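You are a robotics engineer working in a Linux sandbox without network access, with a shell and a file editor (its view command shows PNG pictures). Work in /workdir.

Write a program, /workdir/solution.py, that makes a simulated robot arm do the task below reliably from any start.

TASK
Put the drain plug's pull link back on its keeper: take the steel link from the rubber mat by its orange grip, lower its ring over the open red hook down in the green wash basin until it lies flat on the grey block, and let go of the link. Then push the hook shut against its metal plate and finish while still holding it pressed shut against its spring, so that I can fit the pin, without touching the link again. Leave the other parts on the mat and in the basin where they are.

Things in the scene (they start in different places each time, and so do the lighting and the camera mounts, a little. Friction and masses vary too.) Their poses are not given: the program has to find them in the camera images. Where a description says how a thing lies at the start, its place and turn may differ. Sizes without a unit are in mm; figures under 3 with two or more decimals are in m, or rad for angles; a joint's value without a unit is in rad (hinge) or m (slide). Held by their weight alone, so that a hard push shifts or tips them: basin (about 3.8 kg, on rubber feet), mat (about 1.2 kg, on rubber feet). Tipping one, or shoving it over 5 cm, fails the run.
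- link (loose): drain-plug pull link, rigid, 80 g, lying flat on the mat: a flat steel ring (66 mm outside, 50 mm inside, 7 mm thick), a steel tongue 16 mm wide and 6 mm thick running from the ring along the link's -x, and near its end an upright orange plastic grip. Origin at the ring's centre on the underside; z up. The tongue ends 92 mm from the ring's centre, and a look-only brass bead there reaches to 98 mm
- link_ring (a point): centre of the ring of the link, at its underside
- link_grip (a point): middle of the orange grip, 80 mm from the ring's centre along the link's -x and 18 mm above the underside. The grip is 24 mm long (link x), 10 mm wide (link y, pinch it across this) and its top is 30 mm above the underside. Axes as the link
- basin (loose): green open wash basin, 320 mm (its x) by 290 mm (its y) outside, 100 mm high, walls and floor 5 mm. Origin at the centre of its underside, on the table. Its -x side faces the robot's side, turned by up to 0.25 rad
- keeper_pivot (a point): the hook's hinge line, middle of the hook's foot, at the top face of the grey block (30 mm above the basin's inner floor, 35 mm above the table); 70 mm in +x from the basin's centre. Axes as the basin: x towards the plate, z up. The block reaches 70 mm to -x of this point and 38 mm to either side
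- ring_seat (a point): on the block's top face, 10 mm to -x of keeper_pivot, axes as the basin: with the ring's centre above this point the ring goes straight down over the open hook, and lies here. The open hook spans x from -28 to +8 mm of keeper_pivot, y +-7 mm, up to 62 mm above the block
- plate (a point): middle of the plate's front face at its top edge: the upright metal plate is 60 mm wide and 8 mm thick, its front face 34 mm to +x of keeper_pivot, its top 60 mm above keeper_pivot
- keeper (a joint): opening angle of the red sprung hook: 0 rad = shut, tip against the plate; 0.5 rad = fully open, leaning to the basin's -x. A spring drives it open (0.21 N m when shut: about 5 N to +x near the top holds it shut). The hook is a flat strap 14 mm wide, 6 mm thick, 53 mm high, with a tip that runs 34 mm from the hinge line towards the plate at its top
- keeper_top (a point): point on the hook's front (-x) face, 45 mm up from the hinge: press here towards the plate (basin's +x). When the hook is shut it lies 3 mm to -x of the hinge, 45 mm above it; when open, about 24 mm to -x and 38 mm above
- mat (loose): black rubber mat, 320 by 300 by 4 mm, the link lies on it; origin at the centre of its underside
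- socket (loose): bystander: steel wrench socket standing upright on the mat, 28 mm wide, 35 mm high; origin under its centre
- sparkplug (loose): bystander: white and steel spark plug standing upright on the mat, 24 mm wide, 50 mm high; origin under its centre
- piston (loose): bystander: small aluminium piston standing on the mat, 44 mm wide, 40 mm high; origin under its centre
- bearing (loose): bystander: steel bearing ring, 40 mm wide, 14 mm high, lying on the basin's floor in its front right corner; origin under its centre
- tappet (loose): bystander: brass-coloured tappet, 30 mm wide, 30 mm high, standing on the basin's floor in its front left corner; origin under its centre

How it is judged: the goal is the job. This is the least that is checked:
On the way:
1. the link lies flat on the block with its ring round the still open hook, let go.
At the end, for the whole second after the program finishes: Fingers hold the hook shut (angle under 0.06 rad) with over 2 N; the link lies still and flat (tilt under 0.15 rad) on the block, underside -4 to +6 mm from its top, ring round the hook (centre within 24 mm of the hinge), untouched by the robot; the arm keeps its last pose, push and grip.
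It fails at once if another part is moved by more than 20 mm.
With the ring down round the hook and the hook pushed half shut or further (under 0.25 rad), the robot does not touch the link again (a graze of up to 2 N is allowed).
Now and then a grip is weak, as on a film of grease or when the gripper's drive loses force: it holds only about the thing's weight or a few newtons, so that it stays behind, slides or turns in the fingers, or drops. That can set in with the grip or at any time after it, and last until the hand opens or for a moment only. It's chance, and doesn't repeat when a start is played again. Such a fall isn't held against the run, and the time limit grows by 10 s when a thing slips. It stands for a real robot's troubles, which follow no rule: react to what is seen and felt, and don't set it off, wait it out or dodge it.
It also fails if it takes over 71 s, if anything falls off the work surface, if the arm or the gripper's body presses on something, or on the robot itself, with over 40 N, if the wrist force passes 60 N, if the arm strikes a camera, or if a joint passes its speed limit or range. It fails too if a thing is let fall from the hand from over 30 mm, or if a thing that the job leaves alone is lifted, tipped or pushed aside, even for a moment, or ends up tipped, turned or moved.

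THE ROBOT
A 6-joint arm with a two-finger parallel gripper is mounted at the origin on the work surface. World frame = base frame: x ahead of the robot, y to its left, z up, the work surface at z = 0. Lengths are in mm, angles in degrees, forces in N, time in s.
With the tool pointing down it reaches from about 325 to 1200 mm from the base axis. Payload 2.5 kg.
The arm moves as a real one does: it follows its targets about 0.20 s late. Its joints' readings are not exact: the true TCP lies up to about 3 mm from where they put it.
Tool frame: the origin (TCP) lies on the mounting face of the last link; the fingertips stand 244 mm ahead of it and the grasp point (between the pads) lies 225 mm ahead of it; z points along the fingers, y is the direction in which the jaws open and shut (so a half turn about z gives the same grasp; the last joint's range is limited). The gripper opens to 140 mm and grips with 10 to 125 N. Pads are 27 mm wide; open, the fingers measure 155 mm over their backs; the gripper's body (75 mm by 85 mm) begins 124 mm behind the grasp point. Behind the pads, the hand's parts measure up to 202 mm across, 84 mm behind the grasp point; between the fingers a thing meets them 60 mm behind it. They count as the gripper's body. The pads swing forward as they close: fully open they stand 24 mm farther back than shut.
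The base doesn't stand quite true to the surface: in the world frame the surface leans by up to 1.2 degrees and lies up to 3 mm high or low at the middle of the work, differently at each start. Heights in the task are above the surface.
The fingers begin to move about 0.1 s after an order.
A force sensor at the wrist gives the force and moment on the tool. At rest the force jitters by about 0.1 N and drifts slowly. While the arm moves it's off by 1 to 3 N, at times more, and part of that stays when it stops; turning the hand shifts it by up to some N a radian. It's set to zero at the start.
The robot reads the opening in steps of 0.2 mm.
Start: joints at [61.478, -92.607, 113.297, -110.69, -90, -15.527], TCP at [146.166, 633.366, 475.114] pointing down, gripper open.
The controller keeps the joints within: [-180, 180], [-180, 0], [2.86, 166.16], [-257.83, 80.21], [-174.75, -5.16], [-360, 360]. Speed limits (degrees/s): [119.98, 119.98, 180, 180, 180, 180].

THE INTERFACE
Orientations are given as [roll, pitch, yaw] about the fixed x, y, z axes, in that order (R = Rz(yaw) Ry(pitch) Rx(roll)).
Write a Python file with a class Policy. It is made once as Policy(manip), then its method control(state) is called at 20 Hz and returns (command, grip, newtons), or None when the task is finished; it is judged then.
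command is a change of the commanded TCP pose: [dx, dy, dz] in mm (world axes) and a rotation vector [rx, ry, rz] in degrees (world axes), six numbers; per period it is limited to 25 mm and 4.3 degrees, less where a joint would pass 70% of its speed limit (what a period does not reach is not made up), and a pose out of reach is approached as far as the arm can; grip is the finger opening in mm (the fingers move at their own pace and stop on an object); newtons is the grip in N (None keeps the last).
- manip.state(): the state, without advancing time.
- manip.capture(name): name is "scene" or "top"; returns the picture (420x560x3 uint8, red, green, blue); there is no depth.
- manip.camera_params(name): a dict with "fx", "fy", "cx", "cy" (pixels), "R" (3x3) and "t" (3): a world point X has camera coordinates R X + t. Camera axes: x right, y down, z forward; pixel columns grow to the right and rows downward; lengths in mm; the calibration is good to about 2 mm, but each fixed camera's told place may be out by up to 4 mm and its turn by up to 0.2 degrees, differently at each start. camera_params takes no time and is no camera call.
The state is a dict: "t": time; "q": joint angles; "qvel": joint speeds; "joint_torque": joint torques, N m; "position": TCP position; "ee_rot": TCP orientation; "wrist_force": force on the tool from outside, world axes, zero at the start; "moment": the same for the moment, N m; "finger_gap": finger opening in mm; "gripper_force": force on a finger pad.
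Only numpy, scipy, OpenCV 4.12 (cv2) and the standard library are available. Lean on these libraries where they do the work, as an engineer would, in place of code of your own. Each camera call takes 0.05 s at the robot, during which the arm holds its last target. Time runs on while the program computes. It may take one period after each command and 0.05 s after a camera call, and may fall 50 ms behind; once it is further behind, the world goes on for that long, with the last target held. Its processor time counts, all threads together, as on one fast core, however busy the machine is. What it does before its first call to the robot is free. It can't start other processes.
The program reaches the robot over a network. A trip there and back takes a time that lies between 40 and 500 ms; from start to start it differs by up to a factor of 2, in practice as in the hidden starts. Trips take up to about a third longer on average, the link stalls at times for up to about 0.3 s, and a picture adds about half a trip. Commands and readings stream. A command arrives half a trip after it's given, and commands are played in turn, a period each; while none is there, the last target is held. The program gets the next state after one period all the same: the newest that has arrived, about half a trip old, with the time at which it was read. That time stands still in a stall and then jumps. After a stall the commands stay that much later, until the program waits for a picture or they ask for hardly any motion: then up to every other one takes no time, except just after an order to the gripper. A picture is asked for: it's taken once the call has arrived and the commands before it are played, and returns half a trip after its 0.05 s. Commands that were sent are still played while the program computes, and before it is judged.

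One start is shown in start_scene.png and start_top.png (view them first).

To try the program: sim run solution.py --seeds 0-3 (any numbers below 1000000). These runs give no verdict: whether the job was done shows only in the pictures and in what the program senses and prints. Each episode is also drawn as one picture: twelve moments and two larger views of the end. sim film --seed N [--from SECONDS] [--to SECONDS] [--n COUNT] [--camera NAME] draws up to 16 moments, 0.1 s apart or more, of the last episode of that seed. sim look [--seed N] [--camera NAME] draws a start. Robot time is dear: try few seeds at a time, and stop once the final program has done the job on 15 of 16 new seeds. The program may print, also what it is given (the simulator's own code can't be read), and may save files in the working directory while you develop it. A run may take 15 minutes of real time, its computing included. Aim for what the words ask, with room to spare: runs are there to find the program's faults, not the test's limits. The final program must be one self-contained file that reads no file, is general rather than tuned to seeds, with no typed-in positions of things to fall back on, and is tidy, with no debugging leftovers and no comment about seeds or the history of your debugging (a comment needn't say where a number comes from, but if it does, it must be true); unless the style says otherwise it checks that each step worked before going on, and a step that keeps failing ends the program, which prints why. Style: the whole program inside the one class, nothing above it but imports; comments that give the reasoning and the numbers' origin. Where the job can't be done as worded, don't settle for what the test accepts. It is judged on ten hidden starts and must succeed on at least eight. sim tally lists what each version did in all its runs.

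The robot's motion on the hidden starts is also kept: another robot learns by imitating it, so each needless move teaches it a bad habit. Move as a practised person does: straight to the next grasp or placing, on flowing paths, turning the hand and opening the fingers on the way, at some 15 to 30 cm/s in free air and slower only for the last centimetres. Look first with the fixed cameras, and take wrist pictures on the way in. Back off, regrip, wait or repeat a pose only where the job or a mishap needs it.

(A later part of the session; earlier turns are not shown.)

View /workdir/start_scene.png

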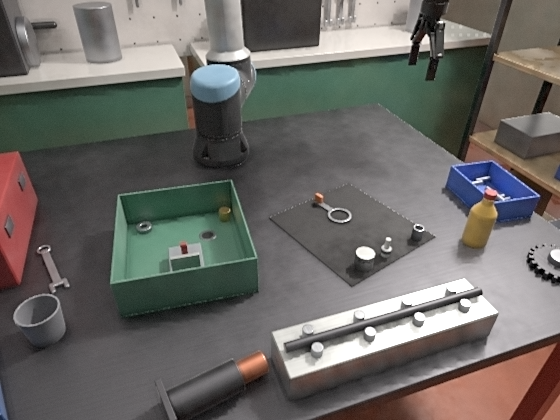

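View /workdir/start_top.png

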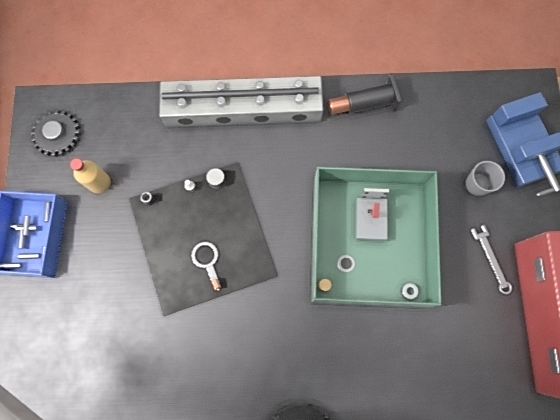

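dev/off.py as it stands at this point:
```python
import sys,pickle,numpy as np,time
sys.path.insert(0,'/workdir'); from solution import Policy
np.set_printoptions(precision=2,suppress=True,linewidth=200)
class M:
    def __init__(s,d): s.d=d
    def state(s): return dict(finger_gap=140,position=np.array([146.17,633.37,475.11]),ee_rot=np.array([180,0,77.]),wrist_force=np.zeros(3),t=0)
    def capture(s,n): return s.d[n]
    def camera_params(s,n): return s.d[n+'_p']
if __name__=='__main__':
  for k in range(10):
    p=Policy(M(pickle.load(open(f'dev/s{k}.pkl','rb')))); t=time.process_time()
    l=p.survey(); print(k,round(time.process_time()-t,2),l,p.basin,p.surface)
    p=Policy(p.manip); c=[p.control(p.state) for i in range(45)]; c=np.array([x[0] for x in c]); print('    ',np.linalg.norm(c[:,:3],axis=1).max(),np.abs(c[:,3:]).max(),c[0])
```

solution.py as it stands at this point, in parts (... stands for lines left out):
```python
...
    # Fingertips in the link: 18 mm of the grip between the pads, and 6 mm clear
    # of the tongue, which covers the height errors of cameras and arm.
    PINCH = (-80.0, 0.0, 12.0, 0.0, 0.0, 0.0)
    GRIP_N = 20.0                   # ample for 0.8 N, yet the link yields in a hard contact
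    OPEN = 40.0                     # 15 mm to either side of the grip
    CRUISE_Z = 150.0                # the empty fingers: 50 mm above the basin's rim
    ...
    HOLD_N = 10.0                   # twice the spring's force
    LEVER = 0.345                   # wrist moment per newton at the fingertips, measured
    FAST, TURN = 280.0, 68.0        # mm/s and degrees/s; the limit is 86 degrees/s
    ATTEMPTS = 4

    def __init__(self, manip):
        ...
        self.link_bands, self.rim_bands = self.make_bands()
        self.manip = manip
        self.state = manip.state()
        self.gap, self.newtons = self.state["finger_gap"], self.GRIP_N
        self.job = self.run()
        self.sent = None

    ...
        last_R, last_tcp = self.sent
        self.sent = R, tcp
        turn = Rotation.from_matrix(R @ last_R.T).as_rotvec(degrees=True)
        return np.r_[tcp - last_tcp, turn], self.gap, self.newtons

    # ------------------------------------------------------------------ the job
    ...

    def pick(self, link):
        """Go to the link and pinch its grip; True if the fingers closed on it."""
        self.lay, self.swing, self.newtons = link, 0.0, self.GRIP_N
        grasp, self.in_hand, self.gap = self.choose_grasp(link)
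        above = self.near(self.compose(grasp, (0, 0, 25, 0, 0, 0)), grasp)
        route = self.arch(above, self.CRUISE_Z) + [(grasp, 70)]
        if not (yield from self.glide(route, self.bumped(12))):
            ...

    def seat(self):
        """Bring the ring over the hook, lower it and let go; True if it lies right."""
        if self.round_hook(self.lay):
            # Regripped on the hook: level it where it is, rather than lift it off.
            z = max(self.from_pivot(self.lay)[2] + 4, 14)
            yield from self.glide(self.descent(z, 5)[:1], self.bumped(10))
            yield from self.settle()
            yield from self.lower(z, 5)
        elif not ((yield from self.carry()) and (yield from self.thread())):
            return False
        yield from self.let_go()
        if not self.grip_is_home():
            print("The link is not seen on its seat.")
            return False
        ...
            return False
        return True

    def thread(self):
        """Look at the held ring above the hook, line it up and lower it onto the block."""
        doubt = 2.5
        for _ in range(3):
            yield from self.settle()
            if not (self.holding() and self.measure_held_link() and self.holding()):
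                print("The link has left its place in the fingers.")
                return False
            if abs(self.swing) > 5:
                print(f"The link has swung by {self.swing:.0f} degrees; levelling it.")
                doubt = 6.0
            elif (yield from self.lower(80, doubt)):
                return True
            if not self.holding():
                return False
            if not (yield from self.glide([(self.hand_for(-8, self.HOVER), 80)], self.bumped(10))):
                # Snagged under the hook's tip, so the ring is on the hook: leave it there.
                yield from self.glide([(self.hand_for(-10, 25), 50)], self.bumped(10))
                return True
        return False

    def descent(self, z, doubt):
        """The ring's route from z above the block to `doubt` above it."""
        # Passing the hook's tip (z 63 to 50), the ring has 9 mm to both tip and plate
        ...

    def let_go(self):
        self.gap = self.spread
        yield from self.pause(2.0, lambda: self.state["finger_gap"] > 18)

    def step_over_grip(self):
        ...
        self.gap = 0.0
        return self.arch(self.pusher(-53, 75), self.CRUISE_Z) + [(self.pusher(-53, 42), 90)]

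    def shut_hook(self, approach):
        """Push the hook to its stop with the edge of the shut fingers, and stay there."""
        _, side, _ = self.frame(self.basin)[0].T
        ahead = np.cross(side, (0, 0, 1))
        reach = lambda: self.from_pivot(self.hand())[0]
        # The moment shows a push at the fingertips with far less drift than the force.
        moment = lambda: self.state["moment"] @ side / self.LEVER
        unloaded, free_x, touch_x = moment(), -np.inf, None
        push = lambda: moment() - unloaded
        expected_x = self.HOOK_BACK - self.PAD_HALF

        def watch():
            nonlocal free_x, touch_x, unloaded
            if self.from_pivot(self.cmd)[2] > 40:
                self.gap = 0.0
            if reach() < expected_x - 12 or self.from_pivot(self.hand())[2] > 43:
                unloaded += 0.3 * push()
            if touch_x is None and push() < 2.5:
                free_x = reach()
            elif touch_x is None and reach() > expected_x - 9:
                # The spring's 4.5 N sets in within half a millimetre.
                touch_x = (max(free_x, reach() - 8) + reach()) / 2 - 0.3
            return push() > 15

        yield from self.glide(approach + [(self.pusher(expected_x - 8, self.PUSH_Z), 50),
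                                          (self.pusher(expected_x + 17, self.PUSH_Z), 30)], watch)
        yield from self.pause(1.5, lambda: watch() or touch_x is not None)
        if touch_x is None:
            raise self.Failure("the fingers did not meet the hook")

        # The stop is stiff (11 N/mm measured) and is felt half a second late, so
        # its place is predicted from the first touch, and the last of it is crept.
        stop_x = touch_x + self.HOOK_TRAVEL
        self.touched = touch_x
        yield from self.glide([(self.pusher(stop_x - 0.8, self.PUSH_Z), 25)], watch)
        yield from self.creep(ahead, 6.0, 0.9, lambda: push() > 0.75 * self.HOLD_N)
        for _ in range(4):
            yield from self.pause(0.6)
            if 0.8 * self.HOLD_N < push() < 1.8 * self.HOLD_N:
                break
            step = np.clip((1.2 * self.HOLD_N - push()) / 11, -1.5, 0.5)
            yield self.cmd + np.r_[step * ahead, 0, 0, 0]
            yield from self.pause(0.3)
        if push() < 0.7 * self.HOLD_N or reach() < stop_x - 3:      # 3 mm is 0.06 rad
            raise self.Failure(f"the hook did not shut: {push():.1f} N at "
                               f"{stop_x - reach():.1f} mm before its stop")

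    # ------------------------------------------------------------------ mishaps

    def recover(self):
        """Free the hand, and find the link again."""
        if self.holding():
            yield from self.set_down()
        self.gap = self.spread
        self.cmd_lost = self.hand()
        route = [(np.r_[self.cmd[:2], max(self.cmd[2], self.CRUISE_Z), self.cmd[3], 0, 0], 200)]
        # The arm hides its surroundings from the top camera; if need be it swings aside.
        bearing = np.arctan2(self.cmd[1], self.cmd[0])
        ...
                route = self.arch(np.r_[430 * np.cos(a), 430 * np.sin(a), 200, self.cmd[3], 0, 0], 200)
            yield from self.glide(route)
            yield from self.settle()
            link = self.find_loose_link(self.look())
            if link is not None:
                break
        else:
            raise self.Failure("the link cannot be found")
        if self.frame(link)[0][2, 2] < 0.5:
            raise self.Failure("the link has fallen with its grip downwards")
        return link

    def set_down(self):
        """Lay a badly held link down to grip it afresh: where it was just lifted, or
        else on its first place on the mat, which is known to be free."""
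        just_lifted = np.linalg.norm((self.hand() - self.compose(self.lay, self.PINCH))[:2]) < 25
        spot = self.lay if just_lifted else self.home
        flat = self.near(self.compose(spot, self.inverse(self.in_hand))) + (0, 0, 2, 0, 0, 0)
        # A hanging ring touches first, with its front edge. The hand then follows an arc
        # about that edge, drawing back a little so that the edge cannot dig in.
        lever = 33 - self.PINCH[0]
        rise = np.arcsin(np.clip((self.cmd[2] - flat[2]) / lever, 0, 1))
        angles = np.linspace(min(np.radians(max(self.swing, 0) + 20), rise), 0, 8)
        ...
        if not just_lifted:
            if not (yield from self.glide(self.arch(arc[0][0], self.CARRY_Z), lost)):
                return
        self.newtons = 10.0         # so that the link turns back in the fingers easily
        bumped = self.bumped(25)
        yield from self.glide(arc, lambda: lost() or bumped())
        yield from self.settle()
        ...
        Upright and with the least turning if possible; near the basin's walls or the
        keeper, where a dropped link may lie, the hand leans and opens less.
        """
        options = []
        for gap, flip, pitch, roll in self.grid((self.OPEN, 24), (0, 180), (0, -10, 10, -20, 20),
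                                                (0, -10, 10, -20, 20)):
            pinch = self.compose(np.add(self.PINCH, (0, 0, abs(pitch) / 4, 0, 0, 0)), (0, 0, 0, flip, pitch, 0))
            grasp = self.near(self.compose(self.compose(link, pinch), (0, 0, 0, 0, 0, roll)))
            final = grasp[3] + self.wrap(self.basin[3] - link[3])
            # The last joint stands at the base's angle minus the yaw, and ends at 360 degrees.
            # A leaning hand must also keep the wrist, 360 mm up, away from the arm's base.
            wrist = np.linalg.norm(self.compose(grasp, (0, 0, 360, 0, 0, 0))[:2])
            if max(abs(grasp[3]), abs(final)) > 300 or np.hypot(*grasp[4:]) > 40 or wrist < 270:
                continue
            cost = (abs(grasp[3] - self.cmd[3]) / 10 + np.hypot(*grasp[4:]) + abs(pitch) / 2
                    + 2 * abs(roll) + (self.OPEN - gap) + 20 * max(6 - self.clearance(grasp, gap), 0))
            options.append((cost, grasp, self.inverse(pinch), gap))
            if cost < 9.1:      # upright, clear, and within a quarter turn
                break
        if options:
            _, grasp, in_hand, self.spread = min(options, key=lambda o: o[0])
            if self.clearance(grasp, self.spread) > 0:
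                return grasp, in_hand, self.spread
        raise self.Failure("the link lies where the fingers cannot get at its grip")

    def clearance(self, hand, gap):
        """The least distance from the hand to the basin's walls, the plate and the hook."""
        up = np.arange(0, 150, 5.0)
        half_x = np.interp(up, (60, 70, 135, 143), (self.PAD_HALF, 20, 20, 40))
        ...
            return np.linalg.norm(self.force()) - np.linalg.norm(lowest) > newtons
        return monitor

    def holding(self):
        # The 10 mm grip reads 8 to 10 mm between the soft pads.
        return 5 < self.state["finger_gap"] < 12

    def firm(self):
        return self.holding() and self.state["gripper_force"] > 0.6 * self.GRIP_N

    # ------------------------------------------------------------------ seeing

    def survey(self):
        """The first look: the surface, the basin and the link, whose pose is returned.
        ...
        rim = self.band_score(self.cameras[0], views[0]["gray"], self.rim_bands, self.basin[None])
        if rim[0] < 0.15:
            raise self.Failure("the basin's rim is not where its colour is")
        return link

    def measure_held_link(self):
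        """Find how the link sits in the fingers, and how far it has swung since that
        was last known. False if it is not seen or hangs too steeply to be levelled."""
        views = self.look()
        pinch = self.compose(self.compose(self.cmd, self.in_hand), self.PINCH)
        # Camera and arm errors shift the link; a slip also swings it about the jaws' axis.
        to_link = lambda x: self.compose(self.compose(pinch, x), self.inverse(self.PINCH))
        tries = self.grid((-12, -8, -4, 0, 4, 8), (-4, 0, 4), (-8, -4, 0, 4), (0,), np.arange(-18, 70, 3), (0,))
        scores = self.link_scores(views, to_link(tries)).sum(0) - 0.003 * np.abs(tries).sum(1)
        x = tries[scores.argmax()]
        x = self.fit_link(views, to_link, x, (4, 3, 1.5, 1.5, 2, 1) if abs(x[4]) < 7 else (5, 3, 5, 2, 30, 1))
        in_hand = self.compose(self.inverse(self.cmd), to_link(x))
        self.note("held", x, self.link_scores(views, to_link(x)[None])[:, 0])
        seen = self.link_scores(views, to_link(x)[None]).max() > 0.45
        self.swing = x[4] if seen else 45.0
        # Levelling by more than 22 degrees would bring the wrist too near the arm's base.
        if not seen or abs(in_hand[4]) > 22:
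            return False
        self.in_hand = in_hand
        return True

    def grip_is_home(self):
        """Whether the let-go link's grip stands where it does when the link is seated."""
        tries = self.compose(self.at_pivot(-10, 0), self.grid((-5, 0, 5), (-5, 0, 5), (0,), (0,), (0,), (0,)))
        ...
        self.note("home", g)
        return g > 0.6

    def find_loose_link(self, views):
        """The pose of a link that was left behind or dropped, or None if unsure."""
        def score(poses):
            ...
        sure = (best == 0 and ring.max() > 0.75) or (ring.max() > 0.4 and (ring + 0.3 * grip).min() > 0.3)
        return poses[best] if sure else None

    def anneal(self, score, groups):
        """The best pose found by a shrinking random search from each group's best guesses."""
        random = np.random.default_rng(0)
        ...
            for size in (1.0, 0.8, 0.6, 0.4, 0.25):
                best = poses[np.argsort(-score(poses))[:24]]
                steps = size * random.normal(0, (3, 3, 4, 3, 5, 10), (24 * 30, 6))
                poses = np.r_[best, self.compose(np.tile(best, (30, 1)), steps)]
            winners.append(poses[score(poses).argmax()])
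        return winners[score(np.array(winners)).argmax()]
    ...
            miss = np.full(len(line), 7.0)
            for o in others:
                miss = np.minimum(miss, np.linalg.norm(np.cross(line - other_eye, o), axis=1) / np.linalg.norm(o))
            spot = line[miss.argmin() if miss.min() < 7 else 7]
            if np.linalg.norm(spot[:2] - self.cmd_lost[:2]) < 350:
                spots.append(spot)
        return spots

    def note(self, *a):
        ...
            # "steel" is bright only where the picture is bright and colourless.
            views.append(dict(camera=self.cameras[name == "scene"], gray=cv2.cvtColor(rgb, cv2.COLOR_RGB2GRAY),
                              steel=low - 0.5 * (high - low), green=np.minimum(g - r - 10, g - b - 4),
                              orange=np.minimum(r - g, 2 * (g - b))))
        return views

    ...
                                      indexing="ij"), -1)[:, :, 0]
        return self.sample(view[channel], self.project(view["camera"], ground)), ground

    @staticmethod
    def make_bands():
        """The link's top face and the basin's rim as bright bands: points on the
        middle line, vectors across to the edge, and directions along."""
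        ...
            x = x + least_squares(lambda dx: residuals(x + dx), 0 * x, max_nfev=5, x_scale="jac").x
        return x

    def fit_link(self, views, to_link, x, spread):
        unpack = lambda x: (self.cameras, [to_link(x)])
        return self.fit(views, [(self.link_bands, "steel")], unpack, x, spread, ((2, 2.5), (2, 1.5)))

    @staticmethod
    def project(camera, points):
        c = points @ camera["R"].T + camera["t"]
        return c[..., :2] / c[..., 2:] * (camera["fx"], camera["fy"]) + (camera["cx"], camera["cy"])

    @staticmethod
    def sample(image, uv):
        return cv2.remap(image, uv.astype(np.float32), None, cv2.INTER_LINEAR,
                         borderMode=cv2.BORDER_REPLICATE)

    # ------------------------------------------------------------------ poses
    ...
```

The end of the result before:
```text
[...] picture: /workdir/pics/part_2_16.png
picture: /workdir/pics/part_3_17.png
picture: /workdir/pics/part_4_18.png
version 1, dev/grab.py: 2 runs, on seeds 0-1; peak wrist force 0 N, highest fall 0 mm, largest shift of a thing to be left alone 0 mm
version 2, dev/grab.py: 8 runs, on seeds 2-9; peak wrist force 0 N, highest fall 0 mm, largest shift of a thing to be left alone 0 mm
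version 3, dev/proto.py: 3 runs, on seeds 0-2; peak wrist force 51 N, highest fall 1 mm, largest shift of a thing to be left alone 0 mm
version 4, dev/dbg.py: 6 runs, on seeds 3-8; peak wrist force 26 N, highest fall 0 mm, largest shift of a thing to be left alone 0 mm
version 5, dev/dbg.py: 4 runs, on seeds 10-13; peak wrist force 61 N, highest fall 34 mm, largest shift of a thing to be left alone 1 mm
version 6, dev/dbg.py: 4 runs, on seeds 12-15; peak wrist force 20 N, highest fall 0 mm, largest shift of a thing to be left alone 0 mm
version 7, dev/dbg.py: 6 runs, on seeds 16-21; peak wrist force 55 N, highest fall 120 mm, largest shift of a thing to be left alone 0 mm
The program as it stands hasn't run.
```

View /workdir/pics/part_2_16.png

View /workdir/pics/part_3_17.png

View /workdir/pics/part_4_18.png

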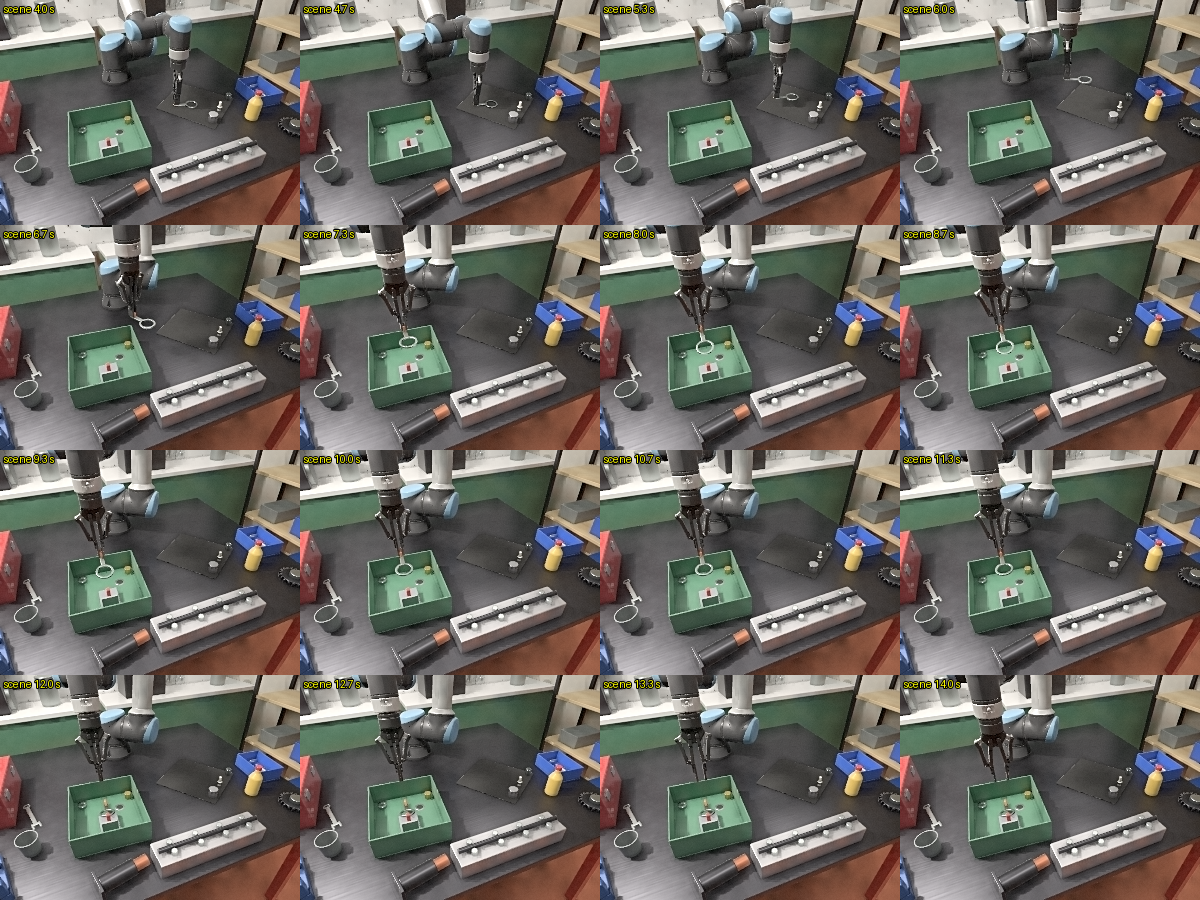

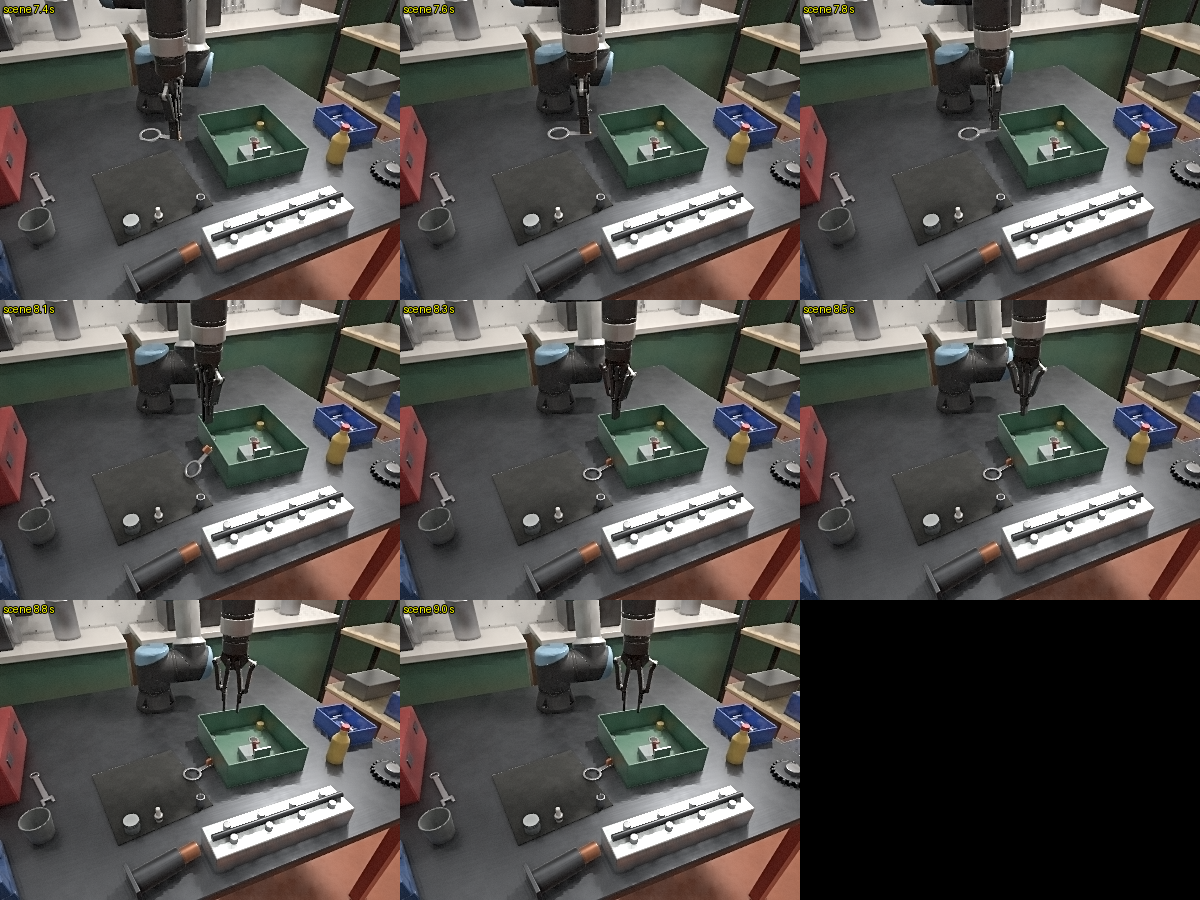

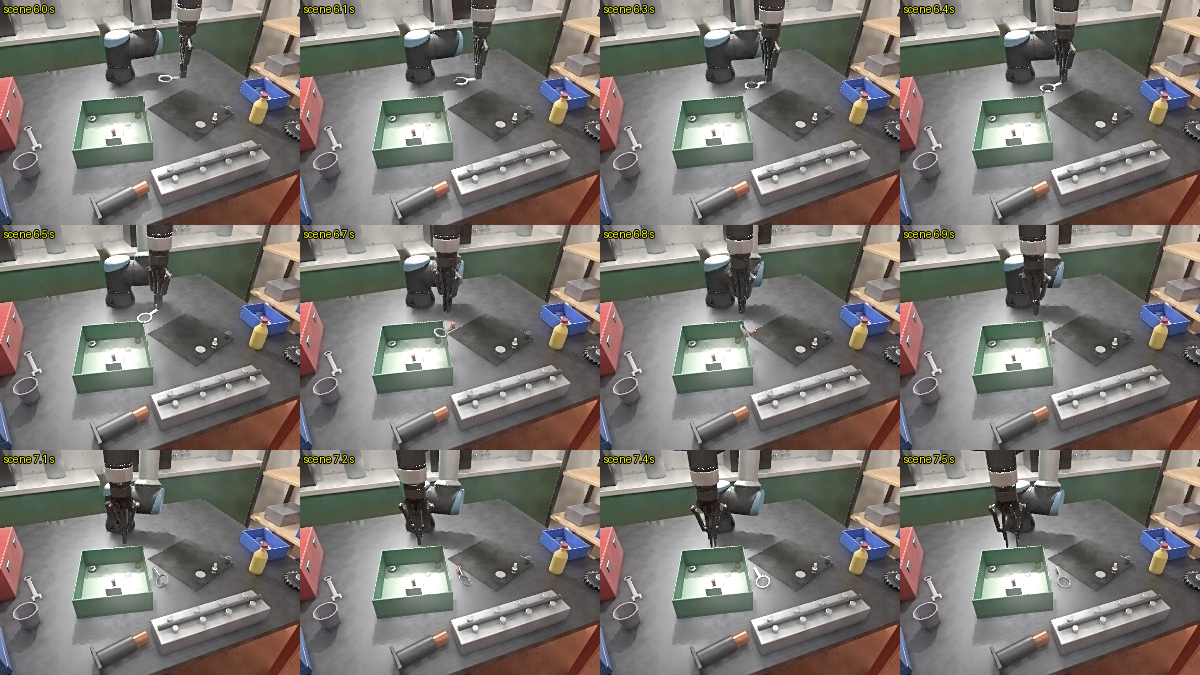

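```bash
cd /workdir; python3 - <<'E'
s=open('solution.py').read()
def between(a,b,new):
    global s
    i=s.index(a); j=s.index(b,i); s=s[:i]+new+s[j:]
def rep(a,b):
    global s
    assert a in s,a
    s=s.replace(a,b)
rep("GRIP_N = 20.0","GRIP_N = 25.0")
rep('self.gap, self.newtons = self.state["finger_gap"], self.GRIP_N','self.gap = self.state["finger_gap"]')
rep("self.gap, self.newtons\n","self.gap, self.GRIP_N\n")
rep("self.lay, self.swing, self.newtons = link, 0.0, self.GRIP_N","self.lay, self.swing = link, 0.0")
rep("        self.newtons = 10.0         # so that the link turns back in the fingers easily\n","")
rep('''        grasp, self.in_hand, self.gap = self.choose_grasp(link)
''','''        grasp, self.in_hand, self.spread = self.choose_grasp(link)
        self.gap = self.spread
''')
between('        if self.round_hook(self.lay):\n            # Regr','        elif not ((yield','''        if self.round_hook(self.lay):
            # Regripped on the hook: turn it level about the hook, rather than lift it off.
            start = self.from_pivot(self.lay)
            z = max(start[2] + 4, 14)
            poses = self.compose(self.at_pivot(0, 0), np.linspace(start + (0, 0, 4, 0, 0, 0), (-12, 0, z, 0, 0, 0), 6))
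            route = [(self.near(self.compose(pose, self.inverse(self.in_hand))), 80) for pose in poses]
            yield from self.glide(route, self.bumped(10))
            yield from self.settle()
            yield from self.lower(z, 5)
''')
between('    def thread(self):','    def descent','''    def thread(self):
        """Look at the held ring above the hook, line it up and lower it onto the block."""
        for _ in range(2):
            yield from self.settle()
            if not (self.holding() and self.measure_held_link()):
                print("The link has left its place in the fingers.")
                return False
            if (yield from self.lower(80, 2.5)):
                return True
            if not self.holding():
                return False
            if not (yield from self.glide([(self.hand_for(-8, self.HOVER), 80)], self.bumped(10))):
                # Snagged under the hook's tip, so the ring is on the hook: leave it there.
                yield from self.glide([(self.hand_for(-10, 15), 50)], self.bumped(10))
                return True
        return False

''')
rep('self.state["finger_gap"] > 18','self.state["finger_gap"] > 20')
between('    def shut_hook','    # ------------------------------------------------------------------ mishaps','''    def shut_hook(self, approach):
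        """Push the hook to its stop with the edge of the shut fingers, and stay there."""
        def on_the_way():
            if self.from_pivot(self.cmd)[2] > 40:       # clear of the link's grip
                self.gap = 0.0
            return bumped()

        bumped = self.bumped(12)
        expected = self.HOOK_BACK - self.PAD_HALF
        x = expected - 8
        if not (yield from self.glide(approach + [(self.pusher(x, self.PUSH_Z), 50)], on_the_way)):
            raise self.Failure("the fingers met something on their way to the hook")

        # The moment shows a push at the fingertips with far less drift than the force.
        side = self.frame(self.basin)[0][:, 1]
        unloaded = self.state["moment"] @ side
        push = lambda: (self.state["moment"] @ side - unloaded) / self.LEVER
        reach = lambda: self.from_pivot(self.hand())[0]

        # The stop is stiff (11 N/mm measured) and is felt half a second late. So the hand
        # runs only to one hook's travel beyond the last place where it felt no spring,
        # and from there its target leads the reported position by a bounded step.
        free, touched = x, False
        for _ in range(int(10 / self.DT)):
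            if not touched:
                touched = push() > 2.5 and reach() > expected - 8
                free = free if touched else max(free, reach())
            stop = free + self.HOOK_TRAVEL
            if push() > 1.5 * self.HOLD_N or (push() > 0.75 * self.HOLD_N and reach() > stop - 1):
                break
            if free > expected + 15:
                raise self.Failure("the fingers did not meet the hook")
            x = max(x + np.clip(0.3 * (stop - 0.3 - x), 0, 1.3), min(reach() + 0.9, x + 0.4))
            yield self.pusher(x, self.PUSH_Z)

        for _ in range(4):
            yield from self.pause(0.6)
            if 0.8 * self.HOLD_N < push() < 1.8 * self.HOLD_N:
                break
            x += np.clip((1.2 * self.HOLD_N - push()) / 11, -1.5, 0.5)
            yield self.pusher(x, self.PUSH_Z)
            yield from self.pause(0.3)
        if push() < 0.7 * self.HOLD_N or reach() < stop - 2:        # 2 mm is 0.04 rad
            raise self.Failure(f"the hook did not shut: {push():.1f} N at "
                               f"{stop - reach():.1f} mm before its stop")
        self.touched = free

''')
rep('''            yield from self.set_down()
        self.gap = self.spread
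        self.cmd_lost = self.hand()
''','''            yield from self.set_down()
        self.gap = self.spread
        lost_at = self.cmd_lost = self.hand()[:2]
''')
rep("self.find_loose_link(self.look())","self.find_loose_link(self.look(), lost_at)")
rep('''                break
        else:
            raise self.Failure("the link cannot be found")
        if self.frame(link)[0][2, 2] < 0.5:
            raise self.Failure("the link has fallen with its grip downwards")
        return link
''','''                return link
        raise self.Failure("the link cannot be found")
''')
rep('''        flat = self.near(self.compose(spot, self.inverse(self.in_hand))) + (0, 0, 2, 0, 0, 0)
''','''        flat = self.near(self.compose(spot, self.inverse(self.in_hand))) + (0, 0, 2, 0, 0, 0)
        if abs(flat[3]) > self.MAX_YAW:
            flat[3] = self.wrap(flat[3])
''')
rep("    ATTEMPTS = 4","    MAX_YAW = 300.0                 # the last joint is at base angle minus yaw, 360 at most\n    ATTEMPTS = 4")
between('        options = []\n        for gap, flip','    def clearance','''        options = []
        for gap, shift, roll, pitch, flip in self.grid((self.OPEN, 24), (0, 8), (0, -10, 10, -20, 20),
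                                                       (0, -10, 10, -20, 20), (0, 180)):
            # A leaning pad's corner dips towards the tongue, so it grips higher.
            pinch = np.add(self.PINCH, (shift, 0, abs(pitch) / 4, flip, pitch, 0))
            grasp = self.near(self.compose(link, pinch + (0, 0, 0, 0, 0, roll)))
            final = grasp[3] + self.wrap(self.basin[3] - link[3])
            lean = np.hypot(*grasp[4:])
            # A leaning hand must keep the wrist, 360 mm up, away from the arm's base.
            wrist = np.linalg.norm(self.compose(grasp, (0, 0, 360, 0, 0, 0))[:2])
            if max(abs(grasp[3]), abs(final)) > self.MAX_YAW or lean > 40 or wrist < 270:
                continue
            room = self.clearance(grasp, gap)
            cost = (abs(grasp[3] - self.cmd[3]) / 10 + lean + abs(pitch) / 2 + 2 * abs(roll)
                    + self.OPEN - gap + shift + 20 * max(6 - room, 0))
            if room > 0:
                options.append((cost, grasp, self.inverse(pinch), gap))
            if cost < 9.1:      # upright, clear, and within a quarter turn
                break
        if not options:
            raise self.Failure("the link lies where the fingers cannot get at its grip")
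        return min(options, key=lambda option: option[0])[1:]

''')
between('    def holding','    # ------------------------------------------------------------------ seeing','''    def holding(self):
        """Whether some part of the link, be it the 16 mm tongue, is between the fingers."""
        return 4 < self.state["finger_gap"] < 19

    def firm(self):
        """Whether the fingers squeeze the 10 mm grip; it reads 8 to 10 between the soft pads."""
        return 6 < self.state["finger_gap"] < 12 and self.state["gripper_force"] > 0.6 * self.GRIP_N

''')
between('    def measure_held_link','    def grip_is_home','''    def measure_held_link(self):
        """Find how the link sits in the fingers; False if it has swung or is not seen."""
        views = self.look()
        # Camera and arm errors shift the link; a slip swings it about the middle of the pinch.
        middle = (-80, 0, 21, 0, 0, 0)
        pivot = self.compose(self.compose(self.cmd, self.in_hand), middle)
        to_link = lambda x: self.compose(self.compose(pivot, x), self.inverse(middle))
        tries = self.grid((-9, -6, -3, 0, 3, 6), (-6, -3, 0, 3, 6), (-6, -3, 0, 3), (0,),
                          np.r_[-24:0:4, 0:65:4], (0,))
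        scores = self.link_scores(views, to_link(tries)).sum(0) - 0.003 * np.abs(tries).sum(1)
        x = self.fit_link(views, to_link, tries[scores.argmax()], (4, 3, 1.5, 1.5, 4, 1))
        seen = self.link_scores(views, to_link(x)[None]).max() > 0.45
        self.note("held", tries[scores.argmax()], x, self.link_scores(views, to_link(x)[None])[:, 0])
        self.swing = x[4] if seen else 45.0
        if abs(self.swing) > 6:
            return False
        self.in_hand = self.compose(self.inverse(self.cmd), to_link(x))
        return True

''')
between('    def find_loose_link','    def anneal','''    def find_loose_link(self, views, lost_at):
        """The pose of a link that was left behind or dropped near `lost_at`, or None if unsure."""
        def score(poses):
            points = self.place(poses, self.link_bands[0][::3] - (0, 0, 6))
            sunk = np.clip((self.floor_under(points) - points[..., 2]).max(1) - 4, 0, 20)
            return (self.link_scores(views, poses, True).sum(0)
                    + 0.3 * self.grip_scores(views, poses).sum(0) - 0.04 * sunk)

        # Guesses: on the seat, flat where a ring shows, and any way round an orange spot.
        close = lambda p: np.linalg.norm(p[:2] - lost_at) < 330
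        guesses = [self.compose(self.at_pivot(0, 0), self.grid((-18, -12, -6, 0), (-12, -6, 0, 6, 12), (0,),
                                                              np.arange(-90, 91, 6), (0,), (0,)))]
        guesses += [np.array([pose]) for view in views
                    for pose in [p for _, p in self.ring_candidates(view, 2) if close(p)][:1]]
        turns = self.grid((0,), (0,), (0,), np.arange(0, 360, 6), np.arange(-48, 49, 12), (-30, 0, 30))
        around = self.compose(turns, (80, 0, -18, 0, 0, 0))
        guesses += [around + np.r_[spot, 0, 0, 0] for spot in self.orange_spots(views) if close(spot)]
        link = self.anneal(score, guesses)

        # Most falls end flat, and then the known level is worth a second camera.
        level = self.floor_under(link[None, :3])[0] or (self.MAT if link[2] > 1 else 1)
        poses = []
        for start, spread in ((np.r_[link[:2], level, link[3], 0, 0], (10, 10, 1, 10, 0.5, 0.5)), (link, [5] * 6)):
            to_link = lambda x: self.compose(start, x)
            poses.append(to_link(self.fit_link(views, to_link, np.zeros(6), spread)))
        poses = np.array(poses + [link])
        best = (score(poses) + (0.15, 0.05, 0)).argmax()
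        ring, grip = self.link_scores(views, poses, True)[:, best], self.grip_scores(views, poses)[:, best]
        self.note("loose", poses[best], self.from_pivot(poses[best]), best, ring, grip, score(poses))
        # Upside down, the ring and tongue look the same, but slope and bear no orange.
        if best and ring.min() > 0.6 and grip.max() < 0.3:
            raise self.Failure("the link has fallen upside down, with its grip out of reach")
        flat_and_clear = best == 0 and ring.max() > 0.75
        both_agree = ring[0] > 0.3 and (ring + 0.3 * grip).min() > 0.35
        return poses[best] if grip.max() > 0.5 and (flat_and_clear or both_agree) else None

    def floor_under(self, points):
        """The height of the block, the basin's floor or the table under the points."""
        R, p = self.frame(self.basin)
        x, y, _ = np.moveaxis((points - p) @ R, -1, 0)
        on_block = (x > 0) & (x < 104) & (np.abs(y) < 38)
        return np.where(on_block, self.PIVOT[2], 5.0 * ((np.abs(x) < 155) & (np.abs(y) < 140)))

''')
rep("poses = np.r_[best, self.compose(np.tile(best, (30, 1)), steps)]","poses = np.r_[best, self.compose(np.resize(best, steps.shape), steps)]")
rep('''            spot = line[miss.argmin() if miss.min() < 7 else 7]
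            if np.linalg.norm(spot[:2] - self.cmd_lost[:2]) < 350:
                spots.append(spot)
''','''            spots.append(line[miss.argmin() if miss.min() < 7 else 7])
''')
rep('''orange=np.minimum(r - g, 2 * (g - b))))''','''orange=np.minimum(r - g, 2 * (g - b)) * (r - g > 0.8 * (g - b))))''')
between('    def fit_link','    @staticmethod\n    def project','''    def fit_link(self, views, to_link, x, spread):
        """Fit the link's pose, to_link(x). The ring's apparent size changes with the
        light and tells little of its distance, so each camera may slide along its ray."""
        rays = [c["R"] @ to_link(x)[:3] + c["t"] for c in self.cameras]

        def unpack(x):
            cameras = [dict(c, t=c["t"] + s * ray) for c, s, ray in zip(self.cameras, x[6:], rays)]
            return cameras, [to_link(x[:6])]

        return self.fit(views, [(self.link_bands, "steel")], unpack, np.r_[x, 0, 0],
                        np.r_[spread, 0.02, 0.02], ((2, 2.5), (2, 1.5)))[:6]

''')
open('solution.py','w').write(s)
s=open('dev/mk.py').read()
s=s.replace("        return v\n","        if len(self.pics)>1: self.dump()\n        return v\n    def dump(self):\n        pickle.dump((self.log[-1:],self.pics,dict(basin=self.basin)),open('/workdir/dev/q_%d_%d.pkl'%(self.basin[0],abs(self.basin[1])),'wb'))\n")
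open('dev/mk.py','w').write(s)
E
cat > dev/off2.py <<'E'
import sys,pickle,numpy as np,time,glob,cv2
sys.path.insert(0,'dev'); from off import *
tiles=[]
for f in sys.argv[2:]:
    log,pics,d=pickle.load(open(f,'rb'))
    for pic in pics[1:]:
        if len(pic['ims'])<2: continue
        loose=pic.get('lost') is not None and not (abs(pic['cmd'][2]-199)<8 and abs(pic['cmd'][2]-200)>1e-6)
        if loose!=(sys.argv[1]=='loose'): continue
        p=Policy(M(dict(top=pic['ims'][0],scene=pic['ims'][1]))); p.cameras=pic['cams']; p.basin=d['basin']; p.cmd=pic['cmd']; p.in_hand=pic['in_hand']
        got=[]; p.note=lambda *a:(print(f[4:],round(pic['t'],1),*a),got.append(a[1])); t=time.process_time()
        if loose:
            try: r=p.find_loose_link(p.look(),pic['lost'][:2]) is not None
            except p.Failure as e: r=e
            print('     ->',r,round(time.process_time()-t,2)); link=got[0]
            for i in (0,1):
                c=p.project(p.cameras[i],p.place(link,np.array([[-25.,0,0]])))[0].round()
                im=cv2.resize(cv2.getRectSubPix(pic['ims'][i],(100,80),tuple(c+.5))[...,::-1],None,fx=3,fy=3,interpolation=cv2.INTER_CUBIC)
                for q in p.project(p.cameras[i],p.place(link,np.r_[p.link_bands[0],[[-80,0,18]]])): cv2.circle(im,tuple(((q-c+[49.5,39.5])*3).astype(int)),1,(255,0,0),-1)
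                cv2.putText(im,f'{f[6:-4]} {pic["t"]:.0f} {str(r)[:5]}',(3,14),0,.5,(0,255,255)); tiles.append(im)
        else: p.measure_held_link()
if tiles:
    while len(tiles)%6: tiles.append(tiles[0]*0)
    cv2.imwrite('dev/z.png',np.vstack([np.hstack(tiles[i:i+6]) for i in range(0,len(tiles),6)]))
E
export OMP_NUM_THREADS=1; python3 dev/off2.py held dev/r_{594_114,486_240,466_276,442_248,435_241,470_246}.pkl;  python3 dev/off2.py loose dev/r_{594_114,486_240,442_248,435_241,495_226,530_151,437_115}.pkl
```

View /workdir/dev/z.png

```text
r_594_114.pkl 13.6 held [-3.  0. -3.  0.  0.  0.] [-1.9   2.85 -0.92  0.2   0.94  0.04] [-0.15  1.  ]
r_486_240.pkl 8.6 held [ 3.  6. -3.  0. 32.  0.] [ 4.11  5.45 -3.32  0.91 31.9   0.22] [-0.02  1.  ]
r_486_240.pkl 23.4 held [3. 6. 0. 0. 0. 0.] [ 2.    4.53 -1.12  0.81 -0.18  0.12] [0.41 1.  ]
r_466_276.pkl 8.1 held [-3.  6.  0.  0.  0.  0.] [-5.61  3.73 -0.61  0.64  1.18  0.17] [0.77 1.  ]
r_442_248.pkl 10.3 held [-6.  0. -3.  0. 32.  0.] [-7.77  1.26 -1.85 -0.58 30.   -0.06] [0.46 1.  ]
r_442_248.pkl 26.0 held [-3.  0.  0.  0.  4.  0.] [-5.46  0.41 -0.45  0.39  4.46 -0.02] [0.77 0.99]
r_435_241.pkl 7.2 held [ 3. -6. -3.  0. 12.  0.] [ 3.57 -4.91 -1.06 -1.78 10.3   0.08] [0.08 0.03]
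r_435_241.pkl 8.4 held [ 6.  3. -6.  0. 12.  0.] [ 7.99  5.4  -1.88  0.09 12.71  0.23] [ 0.23 -0.1 ]
r_435_241.pkl 16.8 held [ -3.   0.  -3.   0. -20.   0.] [ -2.4   -0.48  -2.35   0.1  -19.49  -0.18] [0.86 0.76]
r_435_241.pkl 18.1 held [ 6. -3.  3.  0.  0.  0.] [ 2.98 -0.7  -0.01  0.31 -1.26 -0.19] [-0.04  1.  ]
r_435_241.pkl 30.9 held [-3.  0.  0.  0.  0.  0.] [-4.13 -1.    0.1   0.46 -0.1   0.17] [0.52 1.  ]
r_470_246.pkl 8.9 held [0. 3. 0. 0. 0. 0.] [ 1.38  3.27  1.46 -0.17  0.95 -0.05] [0.88 0.84]
r_594_114.pkl 7.8 loose [476.83 268.03   3.56 -27.65  -0.03  -0.02] [-247.46  359.09  -31.44  -18.44   -0.03   -0.02] 0 [1.   0.93] [0.11 1.  ] [2.26 2.26 2.33]
     -> True 0.34
r_486_240.pkl 16.8 loose [539.15 206.86   3.82 173.56   0.01   0.03] [ -71.04  449.98  -31.18 -179.59    0.01    0.03] 0 [0.74 1.  ] [0. 1.] [2.04 2.04 2.07]
     -> True 0.33
r_442_248.pkl 19.1 loose [ 539.53 -206.12    4.24  142.2     0.11   -0.11] [ 127.69 -421.02  -30.76  155.34    0.11   -0.11] 0 [1. 1.] [0. 1.] [2.3 2.3 2.3]
     -> True 0.31
r_435_241.pkl 11.4 loose [ 420.53 -241.74   25.73    4.52   -9.56   -1.07] [-84.55   0.04  -9.27   3.78  -9.56  -1.07] 1 [1.   0.28] [0.33 1.  ] [0.8  1.62 1.26]
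     -> True 0.24
r_435_241.pkl 24.8 loose [382.02 236.34   4.21 -78.7    0.43   0.03] [-116.86  478.57  -30.79  -79.44    0.43    0.03] 0 [0.45 0.97] [1. 1.] [2.02 2.04 2.07]
     -> True 0.33
r_530_151.pkl 14.1 loose [594.31  55.61   8.65  -3.69   9.51   8.08] [-51.48 215.57 -26.35   8.42   9.51   8.08] 2 [0.18 0.99] [0. 0.] [0.86 0.97 1.17]
     -> False 0.24
r_530_151.pkl 17.4 loose [591.7   54.68   6.51   0.24  12.84  -0.97] [-53.85 214.11 -28.49  12.36  12.84  -0.97] 1 [1. 1.] [0. 0.] [1.76 2.   2.  ]
     -> the link has fallen upside down, with its grip out of reach 0.24
r_530_151.pkl 24.2 loose [595.19  55.54   9.18  -2.28   7.13   9.  ] [-50.61 215.67 -25.82   9.83   7.13   9.  ] 2 [0.2  0.98] [0. 0.] [0.85 1.06 1.18]
     -> False 0.24
r_530_151.pkl 27.4 loose [591.68  54.7    6.46   0.29  12.97  -1.1 ] [-53.87 214.12 -28.54  12.41  12.97  -1.1 ] 1 [1. 1.] [0. 0.] [1.78 2.   2.  ]
     -> the link has fallen upside down, with its grip out of reach 0.24
r_530_151.pkl 34.1 loose [594.16  56.28   8.75  -1.94   8.94   9.98] [-51.77 216.19 -26.25  10.17   8.94   9.98] 2 [0.19 0.98] [0. 0.] [0.88 1.01 1.16]
     -> False 0.24
r_530_151.pkl 37.4 loose [591.43  55.26   6.78   0.92  12.87  -0.18] [-54.23 214.62 -28.22  13.03  12.87  -0.18] 1 [1. 1.] [0. 0.] [1.75 2.   2.  ]
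     -> the link has fallen upside down, with its grip out of reach 0.25
r_437_115.pkl 14.0 loose [447.16 -31.14   8.54 -24.46  11.38   0.93] [-78.71  84.9  -26.46 -11.98  11.38   0.93] 2 [0.11 0.9 ] [0. 0.] [0.67 0.94 1.02]
     -> False 0.26
r_437_115.pkl 16.9 loose [450.24 -34.6   11.54 -27.9   12.92  -0.94] [-74.95  82.19 -23.46 -15.43  12.92  -0.94] 1 [1.   0.96] [0. 0.] [1.69 1.96 1.98]
     -> the link has fallen upside down, with its grip out of reach 0.25
r_437_115.pkl 23.1 loose [443.89 -32.86   6.39 -28.52  14.18   0.34] [-81.53  82.52 -28.61 -16.04  14.18   0.34] 1 [-0.04  0.93] [0. 0.] [0.65 0.87 0.9 ]
     -> False 0.25
r_437_115.pkl 25.9 loose [450.17 -34.63  11.43 -27.99  12.81  -1.07] [-75.01  82.15 -23.57 -15.51  12.81  -1.07] 1 [1.   0.96] [0. 0.] [1.68 1.96 1.97]
     -> the link has fallen upside down, with its grip out of reach 0.25
r_437_115.pkl 32.0 loose [442.2  -33.18   4.91 -25.41   9.54  -2.1 ] [-83.1   81.85 -30.09 -12.94   9.54  -2.1 ] 2 [-0.03  0.94] [0. 0.] [0.5  0.84 0.91]
     -> False 0.25
r_437_115.pkl 34.8 loose [450.22 -34.5   11.47 -27.96  13.32   0.24] [-75.    82.29 -23.53 -15.48  13.32   0.24] 1 [1.   0.96] [0. 0.] [1.68 1.96 1.98]
     -> the link has fallen upside down, with its grip out of reach 0.25
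```

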